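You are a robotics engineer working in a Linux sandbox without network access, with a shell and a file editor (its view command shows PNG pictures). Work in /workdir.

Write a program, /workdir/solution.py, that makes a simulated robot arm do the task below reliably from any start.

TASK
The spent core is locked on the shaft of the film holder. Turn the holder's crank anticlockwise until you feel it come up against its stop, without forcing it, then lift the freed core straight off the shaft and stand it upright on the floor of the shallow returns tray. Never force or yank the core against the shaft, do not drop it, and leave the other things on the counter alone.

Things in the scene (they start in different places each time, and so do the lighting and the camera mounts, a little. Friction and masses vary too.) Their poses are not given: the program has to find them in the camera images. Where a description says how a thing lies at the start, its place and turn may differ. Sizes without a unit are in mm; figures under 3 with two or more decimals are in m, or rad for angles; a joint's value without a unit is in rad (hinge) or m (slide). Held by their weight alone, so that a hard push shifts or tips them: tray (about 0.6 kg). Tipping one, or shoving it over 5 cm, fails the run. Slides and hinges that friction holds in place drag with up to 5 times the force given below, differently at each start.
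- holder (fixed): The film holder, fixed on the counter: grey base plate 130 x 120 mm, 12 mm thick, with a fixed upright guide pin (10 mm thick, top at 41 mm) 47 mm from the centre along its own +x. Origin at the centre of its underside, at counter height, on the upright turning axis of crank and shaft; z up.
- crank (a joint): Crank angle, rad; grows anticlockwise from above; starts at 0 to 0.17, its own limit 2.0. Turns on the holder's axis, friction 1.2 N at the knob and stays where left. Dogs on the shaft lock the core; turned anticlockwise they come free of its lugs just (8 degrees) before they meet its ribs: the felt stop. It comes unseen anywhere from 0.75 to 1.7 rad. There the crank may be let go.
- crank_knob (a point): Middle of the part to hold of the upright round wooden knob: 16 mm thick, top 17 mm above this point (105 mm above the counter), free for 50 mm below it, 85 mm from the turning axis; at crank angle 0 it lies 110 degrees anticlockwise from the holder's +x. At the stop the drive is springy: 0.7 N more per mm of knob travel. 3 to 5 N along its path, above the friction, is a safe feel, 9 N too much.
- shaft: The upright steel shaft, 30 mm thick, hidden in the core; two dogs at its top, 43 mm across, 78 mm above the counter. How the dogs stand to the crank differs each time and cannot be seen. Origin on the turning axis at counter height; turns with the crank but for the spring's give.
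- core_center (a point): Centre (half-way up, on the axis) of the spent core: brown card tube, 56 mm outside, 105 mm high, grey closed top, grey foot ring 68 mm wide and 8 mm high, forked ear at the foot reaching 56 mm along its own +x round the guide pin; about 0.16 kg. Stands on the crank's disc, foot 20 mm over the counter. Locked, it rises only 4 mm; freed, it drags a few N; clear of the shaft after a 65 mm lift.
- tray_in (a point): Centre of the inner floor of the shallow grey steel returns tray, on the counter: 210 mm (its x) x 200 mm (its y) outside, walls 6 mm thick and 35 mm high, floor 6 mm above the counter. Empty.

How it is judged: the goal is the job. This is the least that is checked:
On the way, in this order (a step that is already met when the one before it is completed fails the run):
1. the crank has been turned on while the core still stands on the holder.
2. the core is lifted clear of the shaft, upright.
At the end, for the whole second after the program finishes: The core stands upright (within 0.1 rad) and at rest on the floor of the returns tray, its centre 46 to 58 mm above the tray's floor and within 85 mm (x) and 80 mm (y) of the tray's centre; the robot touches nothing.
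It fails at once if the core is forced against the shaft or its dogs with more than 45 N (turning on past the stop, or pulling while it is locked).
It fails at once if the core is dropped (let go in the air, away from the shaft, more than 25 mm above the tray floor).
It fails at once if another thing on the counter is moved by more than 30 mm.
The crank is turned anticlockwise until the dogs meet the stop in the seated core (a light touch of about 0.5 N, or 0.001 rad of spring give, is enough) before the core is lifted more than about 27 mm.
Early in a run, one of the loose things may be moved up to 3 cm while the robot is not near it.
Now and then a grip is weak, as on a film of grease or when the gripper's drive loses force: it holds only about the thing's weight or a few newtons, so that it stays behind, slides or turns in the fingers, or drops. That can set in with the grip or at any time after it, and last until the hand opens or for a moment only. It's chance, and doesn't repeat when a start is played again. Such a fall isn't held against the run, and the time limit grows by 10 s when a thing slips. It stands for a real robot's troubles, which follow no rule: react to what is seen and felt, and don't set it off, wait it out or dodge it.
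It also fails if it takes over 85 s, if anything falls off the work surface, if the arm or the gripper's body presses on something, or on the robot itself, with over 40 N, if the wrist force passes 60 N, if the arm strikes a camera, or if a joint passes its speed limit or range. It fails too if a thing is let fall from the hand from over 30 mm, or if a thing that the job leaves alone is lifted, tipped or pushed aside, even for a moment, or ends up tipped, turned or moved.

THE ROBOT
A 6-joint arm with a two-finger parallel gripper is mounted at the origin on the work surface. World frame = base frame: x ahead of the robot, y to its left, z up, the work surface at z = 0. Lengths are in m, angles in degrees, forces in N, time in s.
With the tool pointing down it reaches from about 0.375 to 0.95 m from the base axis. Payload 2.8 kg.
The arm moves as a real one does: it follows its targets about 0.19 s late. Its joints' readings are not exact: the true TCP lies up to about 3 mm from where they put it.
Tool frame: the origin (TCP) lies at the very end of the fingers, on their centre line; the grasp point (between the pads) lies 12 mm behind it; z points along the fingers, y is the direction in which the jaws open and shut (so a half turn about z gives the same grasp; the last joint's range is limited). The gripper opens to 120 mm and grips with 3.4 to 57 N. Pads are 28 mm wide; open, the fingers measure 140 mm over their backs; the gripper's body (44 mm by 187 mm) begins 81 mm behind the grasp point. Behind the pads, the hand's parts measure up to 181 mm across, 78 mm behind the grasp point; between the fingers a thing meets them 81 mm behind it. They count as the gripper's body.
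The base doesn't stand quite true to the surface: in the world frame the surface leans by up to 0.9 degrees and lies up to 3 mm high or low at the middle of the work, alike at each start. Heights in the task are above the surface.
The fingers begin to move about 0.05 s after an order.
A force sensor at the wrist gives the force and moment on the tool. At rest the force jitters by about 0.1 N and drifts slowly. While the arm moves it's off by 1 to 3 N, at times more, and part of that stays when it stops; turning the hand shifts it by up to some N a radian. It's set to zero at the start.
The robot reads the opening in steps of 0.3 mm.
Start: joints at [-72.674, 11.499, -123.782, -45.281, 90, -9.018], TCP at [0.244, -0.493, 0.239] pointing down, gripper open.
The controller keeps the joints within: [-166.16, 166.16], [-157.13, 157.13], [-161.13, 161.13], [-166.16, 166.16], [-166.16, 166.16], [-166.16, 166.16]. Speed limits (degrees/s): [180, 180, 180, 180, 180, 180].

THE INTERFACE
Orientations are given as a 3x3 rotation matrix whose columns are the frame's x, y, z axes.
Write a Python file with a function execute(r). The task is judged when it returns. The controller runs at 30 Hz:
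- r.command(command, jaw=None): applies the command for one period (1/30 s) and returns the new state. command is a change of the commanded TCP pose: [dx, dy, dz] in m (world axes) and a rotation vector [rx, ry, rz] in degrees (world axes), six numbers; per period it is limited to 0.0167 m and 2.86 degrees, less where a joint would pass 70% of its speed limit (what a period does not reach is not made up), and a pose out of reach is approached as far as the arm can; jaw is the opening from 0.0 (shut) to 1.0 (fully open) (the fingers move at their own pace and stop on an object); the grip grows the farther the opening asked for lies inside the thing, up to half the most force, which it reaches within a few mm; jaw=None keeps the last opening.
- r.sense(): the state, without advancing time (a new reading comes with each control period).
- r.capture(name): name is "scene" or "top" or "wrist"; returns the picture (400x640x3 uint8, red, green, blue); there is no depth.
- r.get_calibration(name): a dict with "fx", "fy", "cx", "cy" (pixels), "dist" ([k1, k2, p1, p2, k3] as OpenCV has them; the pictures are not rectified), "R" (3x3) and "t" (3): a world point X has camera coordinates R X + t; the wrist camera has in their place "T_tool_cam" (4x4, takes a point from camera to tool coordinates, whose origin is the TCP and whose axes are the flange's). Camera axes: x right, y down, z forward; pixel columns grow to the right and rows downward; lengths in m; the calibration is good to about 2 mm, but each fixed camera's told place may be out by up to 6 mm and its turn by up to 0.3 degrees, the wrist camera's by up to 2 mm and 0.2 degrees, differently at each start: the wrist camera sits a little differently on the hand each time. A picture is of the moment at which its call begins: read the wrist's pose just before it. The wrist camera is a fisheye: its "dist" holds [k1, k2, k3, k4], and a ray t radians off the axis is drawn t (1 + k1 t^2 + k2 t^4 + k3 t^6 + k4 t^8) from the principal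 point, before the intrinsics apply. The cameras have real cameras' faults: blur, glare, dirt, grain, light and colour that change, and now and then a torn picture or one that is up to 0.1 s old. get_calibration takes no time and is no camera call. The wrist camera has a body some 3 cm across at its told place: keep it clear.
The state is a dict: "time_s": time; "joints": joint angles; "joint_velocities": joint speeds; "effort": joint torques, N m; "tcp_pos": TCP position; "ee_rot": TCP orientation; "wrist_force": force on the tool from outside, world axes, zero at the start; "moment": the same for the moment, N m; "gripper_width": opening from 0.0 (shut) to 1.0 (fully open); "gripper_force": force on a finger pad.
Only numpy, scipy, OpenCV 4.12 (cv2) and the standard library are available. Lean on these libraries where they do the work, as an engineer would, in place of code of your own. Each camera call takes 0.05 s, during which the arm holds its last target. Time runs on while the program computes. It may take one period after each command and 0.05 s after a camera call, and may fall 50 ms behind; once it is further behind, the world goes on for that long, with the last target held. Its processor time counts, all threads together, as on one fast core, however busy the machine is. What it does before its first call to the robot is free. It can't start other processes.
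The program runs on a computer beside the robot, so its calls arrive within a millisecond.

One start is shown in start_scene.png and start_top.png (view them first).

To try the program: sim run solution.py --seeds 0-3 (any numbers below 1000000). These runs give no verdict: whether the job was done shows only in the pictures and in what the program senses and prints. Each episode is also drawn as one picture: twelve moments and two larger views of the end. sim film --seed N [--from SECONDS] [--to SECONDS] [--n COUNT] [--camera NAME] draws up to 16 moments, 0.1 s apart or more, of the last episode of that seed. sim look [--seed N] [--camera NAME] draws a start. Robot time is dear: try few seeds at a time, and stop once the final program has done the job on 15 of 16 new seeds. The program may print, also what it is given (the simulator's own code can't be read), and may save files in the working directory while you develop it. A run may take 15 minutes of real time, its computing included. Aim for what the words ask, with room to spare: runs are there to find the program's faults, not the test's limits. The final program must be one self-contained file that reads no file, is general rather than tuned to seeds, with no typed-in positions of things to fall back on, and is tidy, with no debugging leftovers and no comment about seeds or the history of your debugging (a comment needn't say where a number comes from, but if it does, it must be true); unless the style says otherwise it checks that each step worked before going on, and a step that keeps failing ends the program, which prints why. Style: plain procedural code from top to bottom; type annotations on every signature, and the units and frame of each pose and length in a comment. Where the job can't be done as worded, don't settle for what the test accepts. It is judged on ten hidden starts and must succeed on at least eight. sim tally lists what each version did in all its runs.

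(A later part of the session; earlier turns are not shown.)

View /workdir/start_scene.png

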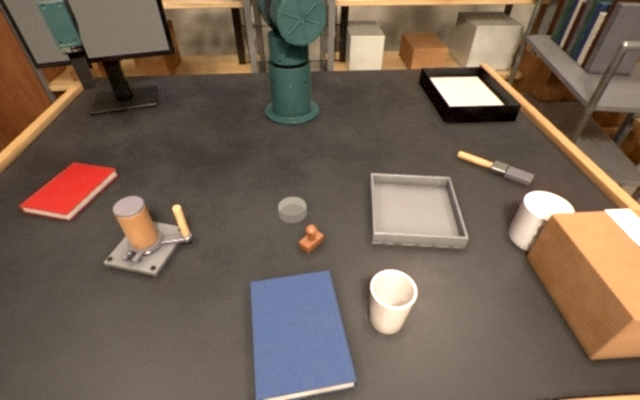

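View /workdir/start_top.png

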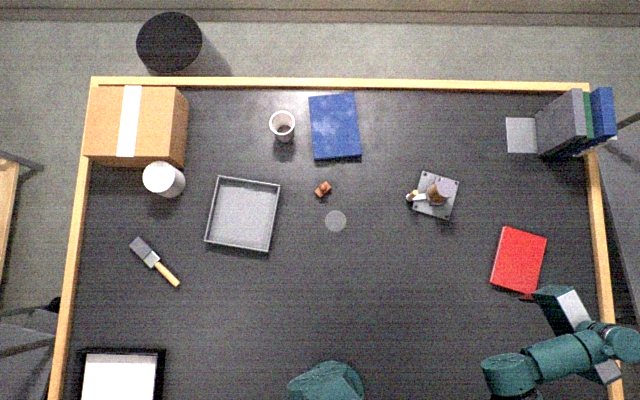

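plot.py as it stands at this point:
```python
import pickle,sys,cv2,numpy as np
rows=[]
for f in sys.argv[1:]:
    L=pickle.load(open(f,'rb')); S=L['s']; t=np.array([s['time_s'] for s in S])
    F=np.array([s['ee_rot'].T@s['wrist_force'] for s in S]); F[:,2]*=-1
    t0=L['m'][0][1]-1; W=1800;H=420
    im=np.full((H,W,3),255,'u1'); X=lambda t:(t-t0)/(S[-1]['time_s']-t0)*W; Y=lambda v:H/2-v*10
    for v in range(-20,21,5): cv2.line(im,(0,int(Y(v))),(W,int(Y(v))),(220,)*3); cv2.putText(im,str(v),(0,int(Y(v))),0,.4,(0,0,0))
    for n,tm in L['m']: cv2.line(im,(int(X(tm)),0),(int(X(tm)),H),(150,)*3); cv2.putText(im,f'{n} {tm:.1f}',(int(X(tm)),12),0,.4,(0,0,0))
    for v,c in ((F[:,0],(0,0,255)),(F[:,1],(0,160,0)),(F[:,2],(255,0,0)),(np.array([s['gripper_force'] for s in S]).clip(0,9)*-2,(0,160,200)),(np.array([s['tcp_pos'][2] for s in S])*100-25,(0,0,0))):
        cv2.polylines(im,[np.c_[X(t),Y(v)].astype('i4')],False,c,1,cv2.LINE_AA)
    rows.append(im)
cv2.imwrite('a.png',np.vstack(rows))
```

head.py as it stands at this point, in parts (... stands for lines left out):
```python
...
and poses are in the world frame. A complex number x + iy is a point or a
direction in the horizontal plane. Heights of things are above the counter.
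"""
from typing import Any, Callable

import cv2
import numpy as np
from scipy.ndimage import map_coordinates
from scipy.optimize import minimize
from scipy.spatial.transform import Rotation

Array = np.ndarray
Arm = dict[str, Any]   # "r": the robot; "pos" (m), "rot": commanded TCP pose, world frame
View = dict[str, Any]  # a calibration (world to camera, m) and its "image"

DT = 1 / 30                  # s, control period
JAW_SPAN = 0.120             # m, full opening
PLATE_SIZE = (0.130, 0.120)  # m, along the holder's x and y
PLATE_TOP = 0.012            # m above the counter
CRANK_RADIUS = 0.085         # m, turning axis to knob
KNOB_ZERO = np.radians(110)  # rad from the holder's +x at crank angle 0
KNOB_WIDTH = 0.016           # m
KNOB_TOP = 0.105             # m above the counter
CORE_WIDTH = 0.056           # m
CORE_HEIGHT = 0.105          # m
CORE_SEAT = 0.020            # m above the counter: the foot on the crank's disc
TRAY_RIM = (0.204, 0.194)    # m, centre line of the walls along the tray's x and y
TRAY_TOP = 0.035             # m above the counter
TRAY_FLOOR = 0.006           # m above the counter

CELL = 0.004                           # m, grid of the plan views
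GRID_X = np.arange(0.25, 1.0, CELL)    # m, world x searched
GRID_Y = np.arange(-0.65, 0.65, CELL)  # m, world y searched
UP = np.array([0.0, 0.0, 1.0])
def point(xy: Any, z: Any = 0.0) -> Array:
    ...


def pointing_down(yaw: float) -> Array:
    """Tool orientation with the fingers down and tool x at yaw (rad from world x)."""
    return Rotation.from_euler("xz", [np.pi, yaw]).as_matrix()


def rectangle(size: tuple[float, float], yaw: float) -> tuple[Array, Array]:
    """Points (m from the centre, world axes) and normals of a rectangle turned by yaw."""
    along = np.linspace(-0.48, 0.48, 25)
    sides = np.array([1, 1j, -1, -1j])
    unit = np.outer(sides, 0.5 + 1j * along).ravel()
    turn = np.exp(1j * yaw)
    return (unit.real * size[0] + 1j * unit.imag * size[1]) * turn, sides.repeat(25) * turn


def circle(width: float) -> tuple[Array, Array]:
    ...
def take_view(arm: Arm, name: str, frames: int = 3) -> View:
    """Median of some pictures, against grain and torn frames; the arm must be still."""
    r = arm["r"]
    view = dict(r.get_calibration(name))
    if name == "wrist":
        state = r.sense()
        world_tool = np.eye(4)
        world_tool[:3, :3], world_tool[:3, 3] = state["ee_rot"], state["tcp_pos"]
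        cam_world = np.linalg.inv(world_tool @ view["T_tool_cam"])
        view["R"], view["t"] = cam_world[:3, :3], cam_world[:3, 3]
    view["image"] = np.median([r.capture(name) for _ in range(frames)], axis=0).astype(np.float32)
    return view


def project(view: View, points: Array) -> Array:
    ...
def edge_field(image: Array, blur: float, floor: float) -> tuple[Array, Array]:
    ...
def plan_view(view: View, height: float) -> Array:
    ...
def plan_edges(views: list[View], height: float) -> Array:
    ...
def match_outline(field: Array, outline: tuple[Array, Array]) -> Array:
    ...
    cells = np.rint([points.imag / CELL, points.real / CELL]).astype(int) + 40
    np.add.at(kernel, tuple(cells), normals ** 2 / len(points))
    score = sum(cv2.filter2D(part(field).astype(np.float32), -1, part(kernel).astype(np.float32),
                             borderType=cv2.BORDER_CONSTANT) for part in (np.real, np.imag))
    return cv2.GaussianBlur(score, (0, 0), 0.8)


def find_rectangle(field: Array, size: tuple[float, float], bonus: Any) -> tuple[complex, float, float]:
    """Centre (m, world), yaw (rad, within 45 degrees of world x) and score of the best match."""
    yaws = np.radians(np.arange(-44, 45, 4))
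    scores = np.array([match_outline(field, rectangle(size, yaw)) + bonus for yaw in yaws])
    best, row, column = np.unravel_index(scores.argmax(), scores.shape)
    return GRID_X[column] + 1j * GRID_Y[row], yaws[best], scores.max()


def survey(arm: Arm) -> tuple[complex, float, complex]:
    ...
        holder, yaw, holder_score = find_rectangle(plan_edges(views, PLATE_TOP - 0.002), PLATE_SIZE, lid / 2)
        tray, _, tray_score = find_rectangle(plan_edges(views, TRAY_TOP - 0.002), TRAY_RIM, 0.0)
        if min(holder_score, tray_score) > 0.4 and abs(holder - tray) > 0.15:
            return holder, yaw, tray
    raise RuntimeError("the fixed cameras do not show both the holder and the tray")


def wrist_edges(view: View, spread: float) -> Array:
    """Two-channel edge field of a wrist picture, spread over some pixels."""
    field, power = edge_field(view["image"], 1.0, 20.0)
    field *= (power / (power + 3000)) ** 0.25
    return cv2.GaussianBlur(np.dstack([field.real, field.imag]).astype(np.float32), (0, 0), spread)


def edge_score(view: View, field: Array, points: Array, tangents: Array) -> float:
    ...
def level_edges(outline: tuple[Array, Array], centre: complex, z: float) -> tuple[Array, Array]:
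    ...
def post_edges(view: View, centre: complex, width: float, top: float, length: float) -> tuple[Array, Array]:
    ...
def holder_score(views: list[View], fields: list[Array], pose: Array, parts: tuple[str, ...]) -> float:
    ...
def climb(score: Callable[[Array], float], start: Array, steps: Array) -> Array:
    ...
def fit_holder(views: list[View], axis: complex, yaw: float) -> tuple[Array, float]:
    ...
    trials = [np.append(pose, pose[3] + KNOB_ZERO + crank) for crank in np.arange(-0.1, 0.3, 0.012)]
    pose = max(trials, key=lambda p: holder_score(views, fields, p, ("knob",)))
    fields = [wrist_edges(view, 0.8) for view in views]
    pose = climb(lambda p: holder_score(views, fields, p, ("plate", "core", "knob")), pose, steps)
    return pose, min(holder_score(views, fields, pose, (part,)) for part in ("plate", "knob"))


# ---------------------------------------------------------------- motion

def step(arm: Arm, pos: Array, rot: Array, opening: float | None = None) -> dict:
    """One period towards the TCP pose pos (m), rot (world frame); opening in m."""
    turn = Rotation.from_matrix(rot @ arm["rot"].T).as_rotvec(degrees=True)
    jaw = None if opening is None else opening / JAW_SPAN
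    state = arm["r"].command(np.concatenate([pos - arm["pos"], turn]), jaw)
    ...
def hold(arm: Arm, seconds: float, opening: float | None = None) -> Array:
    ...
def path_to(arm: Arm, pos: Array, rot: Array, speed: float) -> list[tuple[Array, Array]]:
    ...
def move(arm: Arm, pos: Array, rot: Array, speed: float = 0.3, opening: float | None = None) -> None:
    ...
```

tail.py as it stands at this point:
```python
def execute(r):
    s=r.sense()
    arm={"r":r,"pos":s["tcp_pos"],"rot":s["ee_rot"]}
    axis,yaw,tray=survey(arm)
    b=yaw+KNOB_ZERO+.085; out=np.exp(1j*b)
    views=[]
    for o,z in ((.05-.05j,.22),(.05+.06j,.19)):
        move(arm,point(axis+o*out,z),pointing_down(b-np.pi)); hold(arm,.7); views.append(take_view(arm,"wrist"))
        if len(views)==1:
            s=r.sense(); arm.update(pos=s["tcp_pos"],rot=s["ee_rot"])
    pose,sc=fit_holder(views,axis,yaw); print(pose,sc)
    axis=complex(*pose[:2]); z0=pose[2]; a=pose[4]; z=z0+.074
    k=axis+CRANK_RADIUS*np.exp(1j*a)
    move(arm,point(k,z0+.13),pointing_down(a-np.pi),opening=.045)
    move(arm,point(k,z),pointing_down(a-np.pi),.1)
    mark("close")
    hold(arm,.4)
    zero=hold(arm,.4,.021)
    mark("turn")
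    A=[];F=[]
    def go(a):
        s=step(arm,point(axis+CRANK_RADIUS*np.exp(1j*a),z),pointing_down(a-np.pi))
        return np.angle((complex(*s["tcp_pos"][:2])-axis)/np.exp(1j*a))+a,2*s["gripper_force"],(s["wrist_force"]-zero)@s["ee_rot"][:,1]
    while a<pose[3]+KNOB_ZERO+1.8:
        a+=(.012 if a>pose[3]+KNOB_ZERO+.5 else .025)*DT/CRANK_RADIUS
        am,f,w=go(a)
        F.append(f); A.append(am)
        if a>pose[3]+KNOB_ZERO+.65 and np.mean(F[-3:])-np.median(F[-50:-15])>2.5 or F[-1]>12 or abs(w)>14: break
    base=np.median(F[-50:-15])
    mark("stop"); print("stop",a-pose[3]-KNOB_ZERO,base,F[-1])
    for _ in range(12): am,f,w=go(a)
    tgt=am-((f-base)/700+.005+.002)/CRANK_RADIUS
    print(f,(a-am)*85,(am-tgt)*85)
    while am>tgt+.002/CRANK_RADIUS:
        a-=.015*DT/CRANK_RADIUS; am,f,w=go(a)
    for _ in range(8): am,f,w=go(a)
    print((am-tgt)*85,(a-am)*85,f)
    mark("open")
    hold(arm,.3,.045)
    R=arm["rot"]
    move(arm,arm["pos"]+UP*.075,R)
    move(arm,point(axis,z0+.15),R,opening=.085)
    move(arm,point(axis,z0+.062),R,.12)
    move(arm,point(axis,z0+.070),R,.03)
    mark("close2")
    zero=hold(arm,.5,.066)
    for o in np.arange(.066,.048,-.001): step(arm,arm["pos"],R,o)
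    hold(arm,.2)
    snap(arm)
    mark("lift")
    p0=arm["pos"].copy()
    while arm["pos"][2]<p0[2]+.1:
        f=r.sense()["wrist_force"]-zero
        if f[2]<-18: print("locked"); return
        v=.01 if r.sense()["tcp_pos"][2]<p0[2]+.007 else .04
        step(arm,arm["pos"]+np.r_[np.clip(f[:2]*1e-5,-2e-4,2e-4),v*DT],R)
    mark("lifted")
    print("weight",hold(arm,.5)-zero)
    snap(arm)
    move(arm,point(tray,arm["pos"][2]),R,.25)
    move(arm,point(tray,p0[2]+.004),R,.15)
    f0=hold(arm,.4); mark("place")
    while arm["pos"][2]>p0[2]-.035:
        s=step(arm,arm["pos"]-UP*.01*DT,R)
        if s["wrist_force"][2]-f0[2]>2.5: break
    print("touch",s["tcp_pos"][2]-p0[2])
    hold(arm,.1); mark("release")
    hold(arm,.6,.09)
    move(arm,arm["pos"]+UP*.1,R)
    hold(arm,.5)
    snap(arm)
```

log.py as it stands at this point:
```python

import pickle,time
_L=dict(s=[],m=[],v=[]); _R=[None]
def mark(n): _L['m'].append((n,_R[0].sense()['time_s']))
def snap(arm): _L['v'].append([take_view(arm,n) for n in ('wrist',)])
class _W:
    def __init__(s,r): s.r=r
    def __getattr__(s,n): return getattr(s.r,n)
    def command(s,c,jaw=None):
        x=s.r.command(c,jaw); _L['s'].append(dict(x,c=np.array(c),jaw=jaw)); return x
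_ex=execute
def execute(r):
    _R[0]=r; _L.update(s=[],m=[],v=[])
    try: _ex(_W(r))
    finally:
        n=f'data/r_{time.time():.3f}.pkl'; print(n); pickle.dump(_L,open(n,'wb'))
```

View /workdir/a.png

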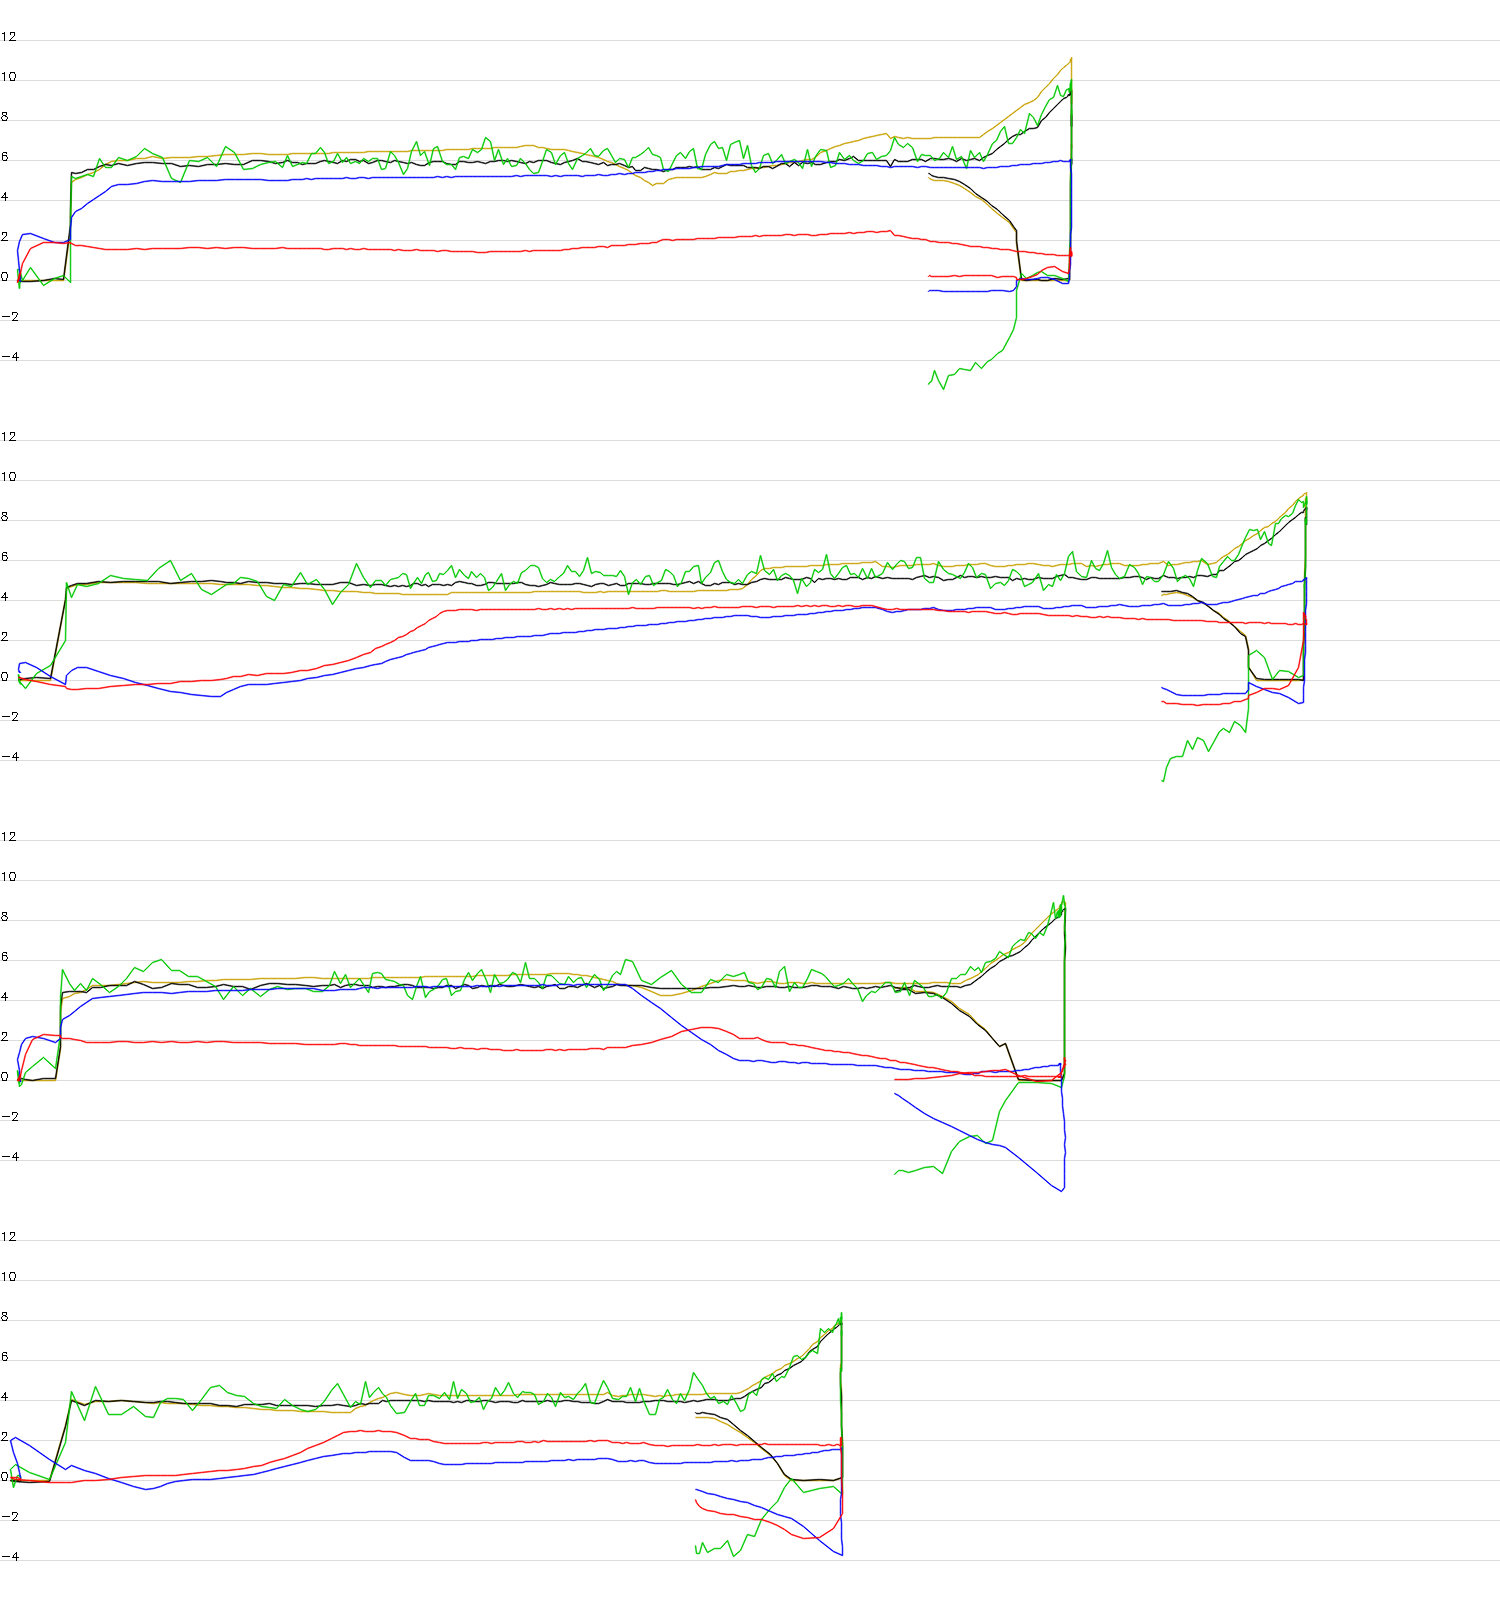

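```bash
cd /workdir; python3 - <<'E'
h=open('head.py').read()
h=h.replace('''View = dict[str, Any]  # a calibration (world to camera, m) and its "image"
''','''View = dict[str, Any]  # a calibration (world to camera, m) and its "image"
# "axis": turning axis (m, world); "counter": world z of the counter there (m); "zero", "knob":
# the knob's bearing at crank angle 0 and now (rad from world x); "efforts": pushes felt (N)
Holder = dict[str, Any]
Core = tuple[Array, Array]  # centre (m) and unit axis from foot to top, world frame
''')
h=h.replace('''CORE_SEAT =''','''FOOT_WIDTH = 0.068           # m
FOOT_HEIGHT = 0.008          # m
CORE_SEAT =''')
h=h.replace('''TRAY_RIM =''','''SHAFT_LIFT = 0.065           # m of lift that takes the core off the shaft
TRAY_RIM =''')
h=h.replace('''
CELL =''','''
CRADLE = 0.021               # m, opening that holds the knob loosely, so that one pad pushes it
STOP_FEEL = 2.7              # N above the friction; the arm's lag adds about 1 N
PULL_LIMIT = 13.0            # N, the most the core is pulled with
SQUEEZE = CORE_WIDTH - 0.008  # m, opening asked for when gripping the core
CARRY_HEIGHT = 0.120         # m above the counter: the carried core's foot passes over the knob

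CELL =''')
h=h.replace('''view["R"], view["t"] = cam_world[:3, :3], cam_world[:3, 3]''','''view.update(R=cam_world[:3, :3], t=cam_world[:3, 3], state=state)''')
a=h.index('def find_rectangle'); b=h.index('def wrist_edges')
h=h[:a]+'''def near(centre: complex, radius: float) -> Array:
    """Score penalty that confines a search to a radius (m) round centre (m, world)."""
    return np.where(abs(GRID_X + 1j * GRID_Y[:, None] - centre) < radius, 0.0, -10.0)


def best_cell(score: Array) -> complex:
    """Place (m, world) of a plan score's maximum."""
    row, column = np.unravel_index(score.argmax(), score.shape)
    return GRID_X[column] + 1j * GRID_Y[row]


def find_rectangle(field: Array, size: tuple[float, float], yaws: Array,
                   bonus: Any) -> tuple[complex, float, float]:
    """Centre (m, world), yaw (rad, one of yaws) and score of the best match."""
    scores = np.array([match_outline(field, rectangle(size, yaw)) + bonus for yaw in yaws])
    best = scores.max(axis=(1, 2)).argmax()
    return best_cell(scores[best]), yaws[best], scores.max()


def find_holder(arm: Arm) -> tuple[complex, float]:
    """Rough axis (m, world) and yaw (rad) of the holder, whose +x must face away from the robot."""
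    for _ in range(3):
        views = [take_view(arm, name) for name in ("top", "scene")]
        core_top = match_outline(plan_edges(views, CORE_SEAT + CORE_HEIGHT), circle(CORE_WIDTH))
        axis, yaw, score = find_rectangle(plan_edges(views, PLATE_TOP), PLATE_SIZE, QUARTER_TURN, core_top / 2)
        if score > 0.4:
            return axis, yaw
    raise RuntimeError("the fixed cameras do not show the holder")


def find_tray(arm: Arm, bonus: Any) -> complex:
    """Centre of the tray (m, world); bonus is added to the plan score."""
    for _ in range(3):
        views = [take_view(arm, name) for name in ("top", "scene")]
        centre, _, score = find_rectangle(plan_edges(views, TRAY_TOP), TRAY_RIM, QUARTER_TURN, bonus)
        if score > 0.35:
            return centre
    raise RuntimeError("the fixed cameras do not show the tray")


'''+h[b:]
h=h.replace('''UP = np''','''QUARTER_TURN = np.radians(np.arange(-44, 45, 4))  # rad, yaws searched
UP = np''')
h=h.replace('''def rectangle(''','''def unit(vector: Array) -> Array:
    """The vector scaled to length 1."""
    return vector / np.linalg.norm(vector)


def tilt(direction: Array) -> float:
    """Angle (rad) of a unit vector from world z."""
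    return float(np.arccos(np.clip(direction[2], -1, 1)))


def rectangle(''',1).replace("unit = np.outer","square = np.outer").replace("(unit.real * size[0] + 1j * unit.imag","(square.real * size[0] + 1j * square.imag")
h=h.replace('''# ---------------------------------------------------------------- motion''','''def brownness(view: View) -> Array:
    """How brown each pixel is (0 to 1), taking the picture's median colour for grey."""
    image = cv2.GaussianBlur(view["image"], (0, 0), 1.5)
    grey = np.median(image[::4, ::4], axis=(0, 1)) + 1
    red, green, blue = cv2.split(image * (grey.mean() / grey))
    return np.clip(np.minimum(red - green, green - blue) / (0.08 * (green + 20)), 0, 1)


def core_score(view: View, field: Array, brown: Array, core: Core) -> float:
    """Agreement (up to 1) of the core's visible edges and brown wall with a wrist picture."""
    centre, axis = core
    to_eye = -view["R"].T @ view["t"] - centre
    radial = to_eye - (to_eye @ axis) * axis
    front, side = unit(radial), np.cross(axis, unit(radial))
    graze = np.arccos(min(CORE_WIDTH / 2 / np.linalg.norm(radial), 1.0))
    top, collar = CORE_HEIGHT / 2, FOOT_HEIGHT - CORE_HEIGHT / 2  # m along the axis from the centre

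    # Rims and sides as rows of: width (m), angle from the side facing the camera (rad), place on the axis (m).
    arc = np.linspace(-1, 1, 20)
    rims = [(CORE_WIDTH, np.linspace(-1, 1, 40) * (np.pi if to_eye @ axis > top else graze), top),
            (CORE_WIDTH, arc * graze, collar),
            (FOOT_WIDTH, arc * graze, collar),
            (FOOT_WIDTH, arc * (np.pi if to_eye @ axis < -top else graze), -top)]
    along = np.linspace(collar + 0.005, top - 0.008, 15)
    lines = [(CORE_WIDTH, share * graze, along) for share in (-1, 1, -0.6, 0, 0.6)]
    width, angle, place = np.hstack([np.broadcast_arrays(*row) for row in rims + lines])[..., None]
    outward = np.cos(angle) * front + np.sin(angle) * side
    points = centre + width / 2 * outward + place * axis
    tangents = np.vstack([np.cross(axis, outward[:100]), np.tile(axis, (30, 1))])
    colour = map_coordinates(brown, project(view, points[130:]).T[::-1], order=1).mean()
    return 0.75 * edge_score(view, field, points[:130], tangents) + 0.25 * colour


def fit_core(views: list[View], guesses: list[Core]) -> tuple[Core, float]:
    """The best of the guessed core poses after refining each on the wrist views, and its score."""
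    browns = [brownness(view) for view in views]
    steps = np.array([0.001, 0.001, 0.001, 0.025, 0.025])  # m, m, m, rad, rad
    for spread, stride, keep in ((4.0, 6, 3), (1.2, 2, 1)):
        fields = [wrist_edges(view, spread) for view in views]
        results = []
        for centre, axis in guesses:
            across = null_space(axis[None])
            best = climb(lambda p: np.mean([core_score(*seen, (p[:3], unit(axis + across @ p[3:])))
                                            for seen in zip(views, fields, browns)]),
                         np.append(centre, [0, 0]), stride * steps)
            core = best[:3], unit(axis + across @ best[3:])
            results.append((core, np.mean([core_score(*seen, core) for seen in zip(views, fields, browns)])))
        results.sort(key=lambda result: -result[1])
        guesses = [core for core, _ in results[:keep]]
    return results[0]


def guess_core(views: list[View], spot: complex, counter: float) -> list[Core]:
    """Likely standing and lying poses of the core round spot (m, world); counter is its world z."""
    region = near(spot, 0.2)
    guesses = []
    for foot in counter + np.array([TRAY_FLOOR, CORE_SEAT, 0.045]):
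        tops = match_outline(plan_edges(views, foot + CORE_HEIGHT), circle(CORE_WIDTH))
        guesses.append((point(best_cell(tops + region), foot + CORE_HEIGHT / 2), UP))
    height = counter + TRAY_FLOOR + FOOT_WIDTH / 2
    brown = np.mean([plan_view({**view, "image": brownness(view)}, height) for view in views], axis=0)
    centre, yaw, _ = find_rectangle(plan_edges(views, height), (CORE_HEIGHT, CORE_WIDTH),
                                    np.radians(np.arange(0, 180, 10)), region + cv2.blur(brown, (13, 13)))
    return guesses + [(point(centre, height), point(end * np.exp(1j * yaw))) for end in (1, -1)]


def measure_slip(arm: Arm, in_hand: Array) -> float:
    """How far (m) the upright core has slid down from in_hand, its centre in the tool frame (m)."""
    view = take_view(arm, "wrist")
    field, brown = wrist_edges(view, 2.0), brownness(view)
    rot = view["state"]["ee_rot"]
    centre = view["state"]["tcp_pos"] + rot @ in_hand
    trials = [(slip, shift) for slip in np.arange(-0.006, 0.06, 0.003) for shift in (-0.003, -0.001, 0.001, 0.003)]
    return max(trials, key=lambda t: core_score(view, field, brown, (centre - t[0] * UP + t[1] * rot[:, 0], UP)))[0]


# ---------------------------------------------------------------- motion''')
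h=h.replace("from scipy.ndimage","from scipy.linalg import null_space\nfrom scipy.ndimage")
open('head.py','w').write(h)
E
cat > tail.py <<'E'
def look_from(arm: Arm, pos: Array, rot: Array) -> View:
    """Wrist view from a TCP pose (m, world frame); the settled arm also resets the commanded pose."""
    move(arm, pos, rot, opening=JAW_SPAN)
    hold(arm, 0.7)
    view = take_view(arm, "wrist")
    state = arm["r"].sense()
    arm.update(pos=state["tcp_pos"], rot=state["ee_rot"])
    return view


def gripping(state: dict) -> bool:
    """Whether the core is between the pads."""
    return abs(state["gripper_width"] * JAW_SPAN - CORE_WIDTH) < 0.005


def lower_until_touch(arm: Arm, lowest: float, limit: float) -> None:
    """Sink until the upward force passes limit (N, as the sensor reads) or TCP z is lowest (m, world)."""
    pushes = [-np.inf, -np.inf]
    while arm["pos"][2] > lowest and min(pushes[-2:]) < limit:
        pushes.append(step(arm, arm["pos"] - 0.012 * DT * UP, arm["rot"])["wrist_force"][2])


def let_go(arm: Arm) -> None:
    """Open the hand and draw it back along the fingers."""
    hold(arm, 0.5, CORE_WIDTH + 0.03)
    move(arm, arm["pos"] - 0.08 * arm["rot"][:, 2], arm["rot"], 0.2)


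# ---------------------------------------------------------------- the crank

def locate_holder(arm: Arm) -> Holder:
    """Find the holder with the fixed cameras, then measure it with the wrist camera."""
    for _ in range(2):
        axis, yaw = find_holder(arm)
        bearing = yaw + KNOB_ZERO
        # TCP stations: m from the axis (towards the knob + i along its path) and world z.
        views = [look_from(arm, point(axis + offset * np.exp(1j * bearing), z), pointing_down(bearing - np.pi))
                 for offset, z in ((0.05 - 0.05j, 0.22), (0.05 + 0.06j, 0.19))]
        pose, score = fit_holder(views, axis, yaw)
        if score > 0.25:
            return {"axis": complex(*pose[:2]), "counter": pose[2], "zero": pose[3] + KNOB_ZERO,
                    "knob": pose[4], "efforts": []}
        move(arm, point(0.8 * axis, 0.25), arm["rot"])
    raise RuntimeError("the wrist camera does not show the holder and its knob")


def knob_pose(holder: Holder, bearing: float) -> tuple[Array, Array]:
    """TCP pose (m, world frame) round the knob at a bearing (rad), the jaws along its path."""
    knob = holder["axis"] + CRANK_RADIUS * np.exp(1j * bearing)
    return point(knob, holder["counter"] + KNOB_TOP - 0.031), pointing_down(bearing - np.pi)


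def feel_crank(holder: Holder, state: dict, bearing: float, free: Array) -> tuple[float, float]:
    """The hand's true bearing near the commanded one (rad) and its push along the knob's path (N).

    The pad force is the mean of two pads, of which one pushes. The pad's friction across the
    path also turns the crank, since it acts on the knob's surface and the pad is a little askew.
    """
    spoke = complex(*state["tcp_pos"][:2]) - holder["axis"]
    outward = -complex(*state["ee_rot"][:2, 0])
    askew = np.angle(outward / spoke)
    across = (complex(*(state["wrist_force"] - free)[:2]) / outward).real
    effort = 2 * state["gripper_force"] * np.cos(askew) - across * (np.sin(askew) + KNOB_WIDTH / 2 / CRANK_RADIUS)
    return bearing + np.angle(spoke * np.exp(-1j * bearing)), effort


def push_to_stop(arm: Arm, holder: Holder, free: Array) -> bool:
    """Turn the cradled knob until the stop is felt, then back just far enough to unload the dogs."""
    bearing = touch = start = holder["knob"]  # rad: commanded, last at plain friction, first
    efforts = holder["efforts"]
    felt = False
    while not felt:
        speed = 0.025 if bearing - holder["zero"] < 0.55 else 0.012  # m/s; the stop lies past 0.75 rad
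        bearing += speed * DT / CRANK_RADIUS
        state = step(arm, *knob_pose(holder, bearing))
        hand, effort = feel_crank(holder, state, bearing, free)
        opening = state["gripper_width"] * JAW_SPAN
        holder["knob"] = hand - (opening - KNOB_WIDTH) / 2 / CRANK_RADIUS
        if hand - holder["zero"] > 1.95:
            raise RuntimeError("no stop was felt over the crank's whole travel")
        blocked = abs((state["wrist_force"] - free) @ state["ee_rot"][:, 1]) > 14
        missed = not efforts and hand - start > 0.25
        if blocked or missed or opening > CRADLE + 0.006:
            return False
        if state["gripper_force"] > 0.2:
            efforts.append(effort)
        excess = np.mean(efforts[-3:]) - np.median(efforts) if len(efforts) > 20 else 0.0
        if excess < 0.6:
            touch = hand
        felt = state["gripper_force"] > 0.2 and excess > STOP_FEEL

    rest = touch - (CRADLE - KNOB_WIDTH + 0.002) / CRANK_RADIUS
    hold(arm, 0.3)
    while hand > rest + 0.002 / CRANK_RADIUS and bearing > rest - 0.01 / CRANK_RADIUS:
        bearing -= 0.015 * DT / CRANK_RADIUS
        hand, _ = feel_crank(holder, step(arm, *knob_pose(holder, bearing)), bearing, free)
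    hold(arm, 0.25)
    holder["knob"] = touch - 0.004 / CRANK_RADIUS
    print(f"stop felt at crank angle {touch - holder['zero']:.2f} rad, friction {np.median(efforts):.1f} N")
    return touch - holder["zero"] > 0.65


def unlock_core(arm: Arm, holder: Holder) -> None:
    """Turn the crank to its stop; ends with the hand above the knob, higher than the core."""
    for _ in range(3):
        pos, rot = knob_pose(holder, holder["knob"])
        move(arm, pos + 0.075 * UP, rot, opening=0.045)
        move(arm, pos, rot, 0.1)
        hold(arm, 0.4)
        free = hold(arm, 0.4, CRADLE)
        stopped = push_to_stop(arm, holder, free)
        hold(arm, 0.3, 0.045)
        move(arm, arm["pos"] + 0.075 * UP, arm["rot"])
        if stopped:
            return
        print("the crank did not come to its stop; taking the knob again")
    raise RuntimeError("the crank could not be turned to its stop")


# ---------------------------------------------------------------- the core

def grasp_pose(core: Core, holder: Holder) -> tuple[Array, Array]:
    """TCP pose (m, world frame) with the pads just above the core's middle, coming from its top end."""
    centre, axis = core
    spot = complex(*centre[:2])
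    standing = tilt(axis) < 0.2
    knob = holder["axis"] + CRANK_RADIUS * np.exp(1j * holder["knob"])
    heading = spot - knob if standing else complex(*axis[:2])
    yaw = np.angle(heading * np.sign((heading / spot).real))  # tool x away from the base
    lean = np.zeros(3) if standing else unit(np.cross(UP, axis)) * min(tilt(axis), 0.65)
    rot = Rotation.from_rotvec(lean).as_matrix() @ pointing_down(yaw)
    return centre + 0.010 * axis + 0.012 * rot[:, 2], rot


def grip_core(arm: Arm, pos: Array, rot: Array) -> Array:
    """Close on the core at a TCP pose (m, world frame); returns the empty hand's force (N, world axes)."""
    above = pos - 0.08 * rot[:, 2]
    move(arm, point(complex(*above[:2]), max(above[2], arm["pos"][2] - 0.06)), rot, opening=CORE_WIDTH + 0.03)
    if arm["pos"][2] > above[2] + 0.001:
        move(arm, above, rot)
    # Arriving from a little below leaves the joints' friction set for the lift.
    move(arm, pos - 0.006 * UP, rot, 0.1)
    move(arm, pos, rot, 0.03)
    free = hold(arm, 0.5, CORE_WIDTH + 0.012)
    for opening in np.linspace(CORE_WIDTH + 0.012, SQUEEZE, 20):
        step(arm, pos, rot, opening)
    hold(arm, 0.2)
    return free


def rise(arm: Arm, height: float, seated: float, free: Array) -> bool:
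    """Lift the gripped core to TCP z = height from z = seated (m, world); false if it sticks or is lost."""
    state = arm["r"].sense()
    while arm["pos"][2] < height:
        force = state["wrist_force"] - free
        if force[2] < -PULL_LIMIT or not gripping(state):
            return False
        speed = 0.01 if state["tcp_pos"][2] < seated + 0.007 else 0.04  # m/s; a locked core rises 4 mm
        give = np.clip(1e-5 * force[:2], -2e-4, 2e-4)                   # m, yields to the shaft sideways
        state = step(arm, arm["pos"] + np.append(give, speed * DT), arm["rot"])
    return True


def lift_core(arm: Arm, core: Core, holder: Holder, free: Array) -> str:
    """Lift the gripped core straight to carrying height: "lifted", "slipped", "stuck" or "lost"."""
    seated = arm["pos"][2]
    in_hand = arm["rot"].T @ (core[0] - arm["pos"])
    needed = holder["counter"] + CARRY_HEIGHT + CORE_HEIGHT / 2 - core[0][2]
    lifted = slip = 0.0  # m: the core's rise, and its slide in the fingers
    while lifted < needed - 0.008:
        if not rise(arm, arm["pos"][2] + min(needed - lifted, 0.045 if lifted < 0.02 else 0.1), seated, free):
            outcome = "stuck"
            break
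        slip = measure_slip(arm, in_hand) if tilt(core[1]) < 0.2 else 0.0
        lifted = arm["pos"][2] - seated - slip
        if slip > 0.01 and lifted < SHAFT_LIFT - 0.01:
            outcome = "slipped"
            break
    else:
        return "lifted"
    if not gripping(arm["r"].sense()):
        return "lost"
    lower_until_touch(arm, seated, free[2] + 5)
    return outcome


def upright_rotation(arm: Arm, axis: Array, tray: complex) -> Array:
    """Tool orientation (world frame) that stands a core gripped with this axis upright in the tray."""
    if tilt(axis) < 0.2:
        return arm["rot"]
    rot = Rotation.align_vectors([UP], [axis])[0].as_matrix() @ arm["rot"]
    # The hand now leans; it has room to do so sideways, with its jaws along the line to the base.
    swing = np.angle((tray / complex(*rot[:2, 1])) ** 2) / 2
    return Rotation.from_euler("z", swing).as_matrix() @ rot


def carry(arm: Arm, pos: Array, rot: Array, speed: float, free: Array) -> bool:
    """Take the core to a TCP pose (m, world frame); stops if it is lost (false) or meets something."""
    for pose in path_to(arm, pos, rot, speed):
        state = step(arm, *pose)
        if not gripping(state):
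            return False
        if np.linalg.norm(state["wrist_force"] - free) > 12:
            move(arm, state["tcp_pos"] + 0.005 * UP, arm["rot"])
            break
    return True


def place_core(arm: Arm, in_hand: Array, axis: Array, tray: complex, counter: float, free: Array) -> bool:
    """Stand the lifted core (centre in_hand: m, tool frame) in the tray; false if it is lost on the way."""
    rot = upright_rotation(arm, axis, tray)
    standing = point(tray, counter + TRAY_FLOOR + CORE_HEIGHT / 2) - rot @ in_hand
    if not carry(arm, np.append(standing[:2], arm["pos"][2]), rot, 0.25, free):
        return False
    if abs(complex(*(arm["pos"] - standing)[:2])) > 0.03:
        raise RuntimeError("the core met something on the way to the tray")
    slip = measure_slip(arm, in_hand) if tilt(axis) < 0.2 else 0.01
    if not carry(arm, standing + (slip + 0.014) * UP, rot, 0.12, free):
        return False
    hanging = hold(arm, 0.4)[2]
    lower_until_touch(arm, standing[2] - 0.015, min(hanging, free[2]) + 2.5)
    if arm["pos"][2] > standing[2] + slip + 0.016:
        raise RuntimeError("the core met something above the tray's floor")
    return True


def locate_core(arm: Arm, spot: complex, counter: float) -> Core:
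    """Look for the core round spot (m, world) with the wrist camera; counter is the counter's world z."""
    yaw = np.angle(complex(*arm["rot"][:2, 0]))
    for z in (0.23, 0.30):
        views = [look_from(arm, point(spot + offset * np.exp(1j * yaw), z), pointing_down(yaw))
                 for offset in (-0.05j, 0.05j)]
        core, score = fit_core(views, guess_core(views, spot, counter))
        if score > 0.3:
            return core
    raise RuntimeError("the core is not to be seen")


def do_job(arm: Arm) -> None:
    """Unlock the core, then move it until it is seen standing in the tray."""
    holder = locate_holder(arm)
    unlock_core(arm, holder)
    tray = find_tray(arm, 0.0)
    counter = holder["counter"]
    core = point(holder["axis"], counter + CORE_SEAT + CORE_HEIGHT / 2), UP
    for _ in range(4):
        pos, rot = grasp_pose(core, holder)
        free = grip_core(arm, pos, rot)
        outcome = lift_core(arm, core, holder, free)
        if outcome == "lifted":
            placed = place_core(arm, rot.T @ (core[0] - pos), core[1], tray, counter, free)
            outcome = "set down" if placed else "lost"
        print("core", outcome)
        spot = tray if outcome == "set down" else complex(*arm["r"].sense()["tcp_pos"][:2])
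        let_go(arm)
        if outcome == "stuck" and abs(spot - holder["axis"]) < 0.015:
            unlock_core(arm, holder)
            continue
        core = locate_core(arm, spot, counter)
        centre, axis = core
        on_floor = abs(centre[2] - counter - TRAY_FLOOR - CORE_HEIGHT / 2) < 0.015
        if tilt(axis) < 0.15 and on_floor and abs(complex(*centre[:2]) - tray) < 0.06:
            print("the core stands in the tray")
            return
    raise RuntimeError("the core could not be brought to the tray")


def execute(r: Any) -> None:
    """Do the job with robot r, or print why it had to be given up."""
    state = r.sense()
    try:
        do_job({"r": r, "pos": state["tcp_pos"], "rot": state["ee_rot"]})
    except RuntimeError as reason:
        print("stopped:", reason)
E
cat > log.py <<'E'

import pickle,time
np.set_printoptions(precision=3,suppress=True,linewidth=200)
_L=dict(s=[],m=[],v=[]); _R=[None]; _J={}
def _now(): return _R[0].sense()['time_s']
def _wrap(n,show=False,save=False):
    f=globals()[n]
    def g(*a,**k):
        _L['m'].append((n,_now())); _J[n]=_J.get(n,0)+1; _J['t_'+n]=_now(); x=f(*a,**k)
        if show: print('  %.1f'%_now(),n,x)
        if save: _L['v'].append((n,a,x))
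        return x
    globals()[n]=g
for _n in ('push_to_stop','grip_core','lift_core','place_core','lower_until_touch','let_go'): _wrap(_n)
for _n in ('measure_slip','find_tray'): _wrap(_n,True)
for _n in ('fit_core','fit_holder'): _wrap(_n,True,True)
_wrap('guess_core',False,True)
_tv=take_view
def take_view(arm,name,frames=3):
    v=_tv(arm,name,frames)
    if _L['m'] and _L['m'][-1][0] in('measure_slip','find_tray'): _L['v'].append((_L['m'][-1][0],v,None))
    return v
def _inject(jaw): return jaw
class _W:
    def __init__(s,r): s.r=r; s.j=None
    def __getattr__(s,n): return getattr(s.r,n)
    def command(s,c,jaw=None):
        s.j=s.j if jaw is None else jaw
        x=s.r.command(c,_inject(s.j)); _L['s'].append(dict(x,c=np.array(c),jaw=jaw)); return x
_ex=execute
def execute(r):
    _R[0]=r; _L.update(s=[],m=[],v=[]); _J.clear()
    try: _ex(_W(r))
    finally:
        n=f'data/r_{time.time():.3f}.pkl'; print(n); pickle.dump(_L,open(n,'wb'))
E
mv data/r_* old; cat head.py tail.py > solution.py; cat solution.py log.py > dev.py; sim run dev.py --seeds 5-8; python3 plot.py data/r_*
```

View /workdir/a.png

```text
seed 5: ran (74.15 s, 6.2 s of it while the program computed)
  peaks (forces smoothed over 0.04 s; joint_speed as a share of its limit): {'wrist_N': 8.9, 'joint_speed': 0.38}
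  printed:
      5.6 fit_holder (array([ 0.608, -0.306, -0.004, -0.164,  1.914]), 0.7948459555577267)
    stop felt at crank angle 0.98 rad, friction 3.3 N
      16.6 find_tray (0.6340000000000003+0.2620000000000008j)
      22.3 measure_slip 0.006
      23.9 measure_slip 0.006
      27.5 measure_slip 0.006
    core set down
      36.6 fit_core ((array([0.586, 0.055, 0.017]), array([0.239, 0.506, 0.829])), np.float32(0.44119513))
    core lost
      48.7 fit_core ((array([0.577, 0.032, 0.046]), array([0.046, 0.208, 0.977])), np.float32(0.4152067))
    core lost
      59.3 fit_core ((array([0.569, 0.058, 0.025]), array([-0.08 ,  0.383,  0.92 ])), np.float32(0.35284984))
    core lost
      72.8 fit_core ((array([ 0.658,  0.28 , -0.016]), array([ 0.487, -0.45 ,  0.749])), np.float32(0.5273398))
    stopped: the core could not be brought to the tray
    data/r_1799222096.963.pkl
seed 6: ran (44.49 s, 1.94 s of it while the program computed)
  peaks (forces smoothed over 0.04 s; joint_speed as a share of its limit): {'wrist_N': 38.31, 'joint_speed': 0.7}
  printed:
      7.7 fit_holder (array([ 0.467,  0.306, -0.001, -0.094,  1.993]), 0.7496250494036614)
    stop felt at crank angle 1.06 rad, friction 5.6 N
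      19.7 find_tray (0.6940000000000004-0.23399999999999965j)
      25.4 measure_slip 0.0
      26.9 measure_slip 0.0
      30.6 measure_slip 0.003000000000000001
    core set down
      40.0 fit_core ((array([ 0.527, -0.2  ,  0.002]), array([-0.876,  0.214,  0.432])), np.float32(0.4129291))
    stopped: the hand ran into something
    data/r_1799222079.000.pkl
seed 7: ran (40.78 s, 1.57 s of it while the program computed)
  peaks (forces smoothed over 0.04 s; joint_speed as a share of its limit): {'wrist_N': 10.91, 'joint_speed': 0.24}
  printed:
      6.1 fit_holder (array([ 0.589, -0.143, -0.003, -0.211,  1.779]), 0.7625618226681636)
    stop felt at crank angle 1.33 rad, friction 6.1 N
      20.9 find_tray (0.5660000000000003+0.2540000000000008j)
      26.5 measure_slip 0.006
      28.2 measure_slip 0.006
      30.8 measure_slip 0.0
    core set down
      39.5 fit_core ((array([0.565, 0.256, 0.056]), array([0.028, 0.007, 1.   ])), np.float32(0.62953836))
    the core stands in the tray
    data/r_1799222076.649.pkl
seed 8: ran (40.13 s, 1.94 s of it while the program computed)
  peaks (forces smoothed over 0.04 s; joint_speed as a share of its limit): {'wrist_N': 6.22, 'joint_speed': 0.24}
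  printed:
      7.7 fit_holder (array([ 0.526,  0.271, -0.002,  0.236,  2.184]), 0.8014292628432645)
    stop felt at crank angle 1.07 rad, friction 1.7 N
      19.7 find_tray (0.5740000000000003-0.24599999999999966j)
      25.3 measure_slip -0.003
      26.8 measure_slip -0.003
      30.1 measure_slip -0.003
    core set down
      38.8 fit_core ((array([ 0.573, -0.246,  0.051]), array([-0.002,  0.006,  1.   ])), np.float32(0.5878993))
    the core stands in the tray
    data/r_1799222076.256.pkl
seed 5 drawn, picture: /workdir/pics/film_31_5.png
seed 6 drawn, picture: /workdir/pics/film_31_6.png
seed 7 drawn, picture: /workdir/pics/film_31_7.png
seed 8 drawn, picture: /workdir/pics/film_31_8.png
4 run
```

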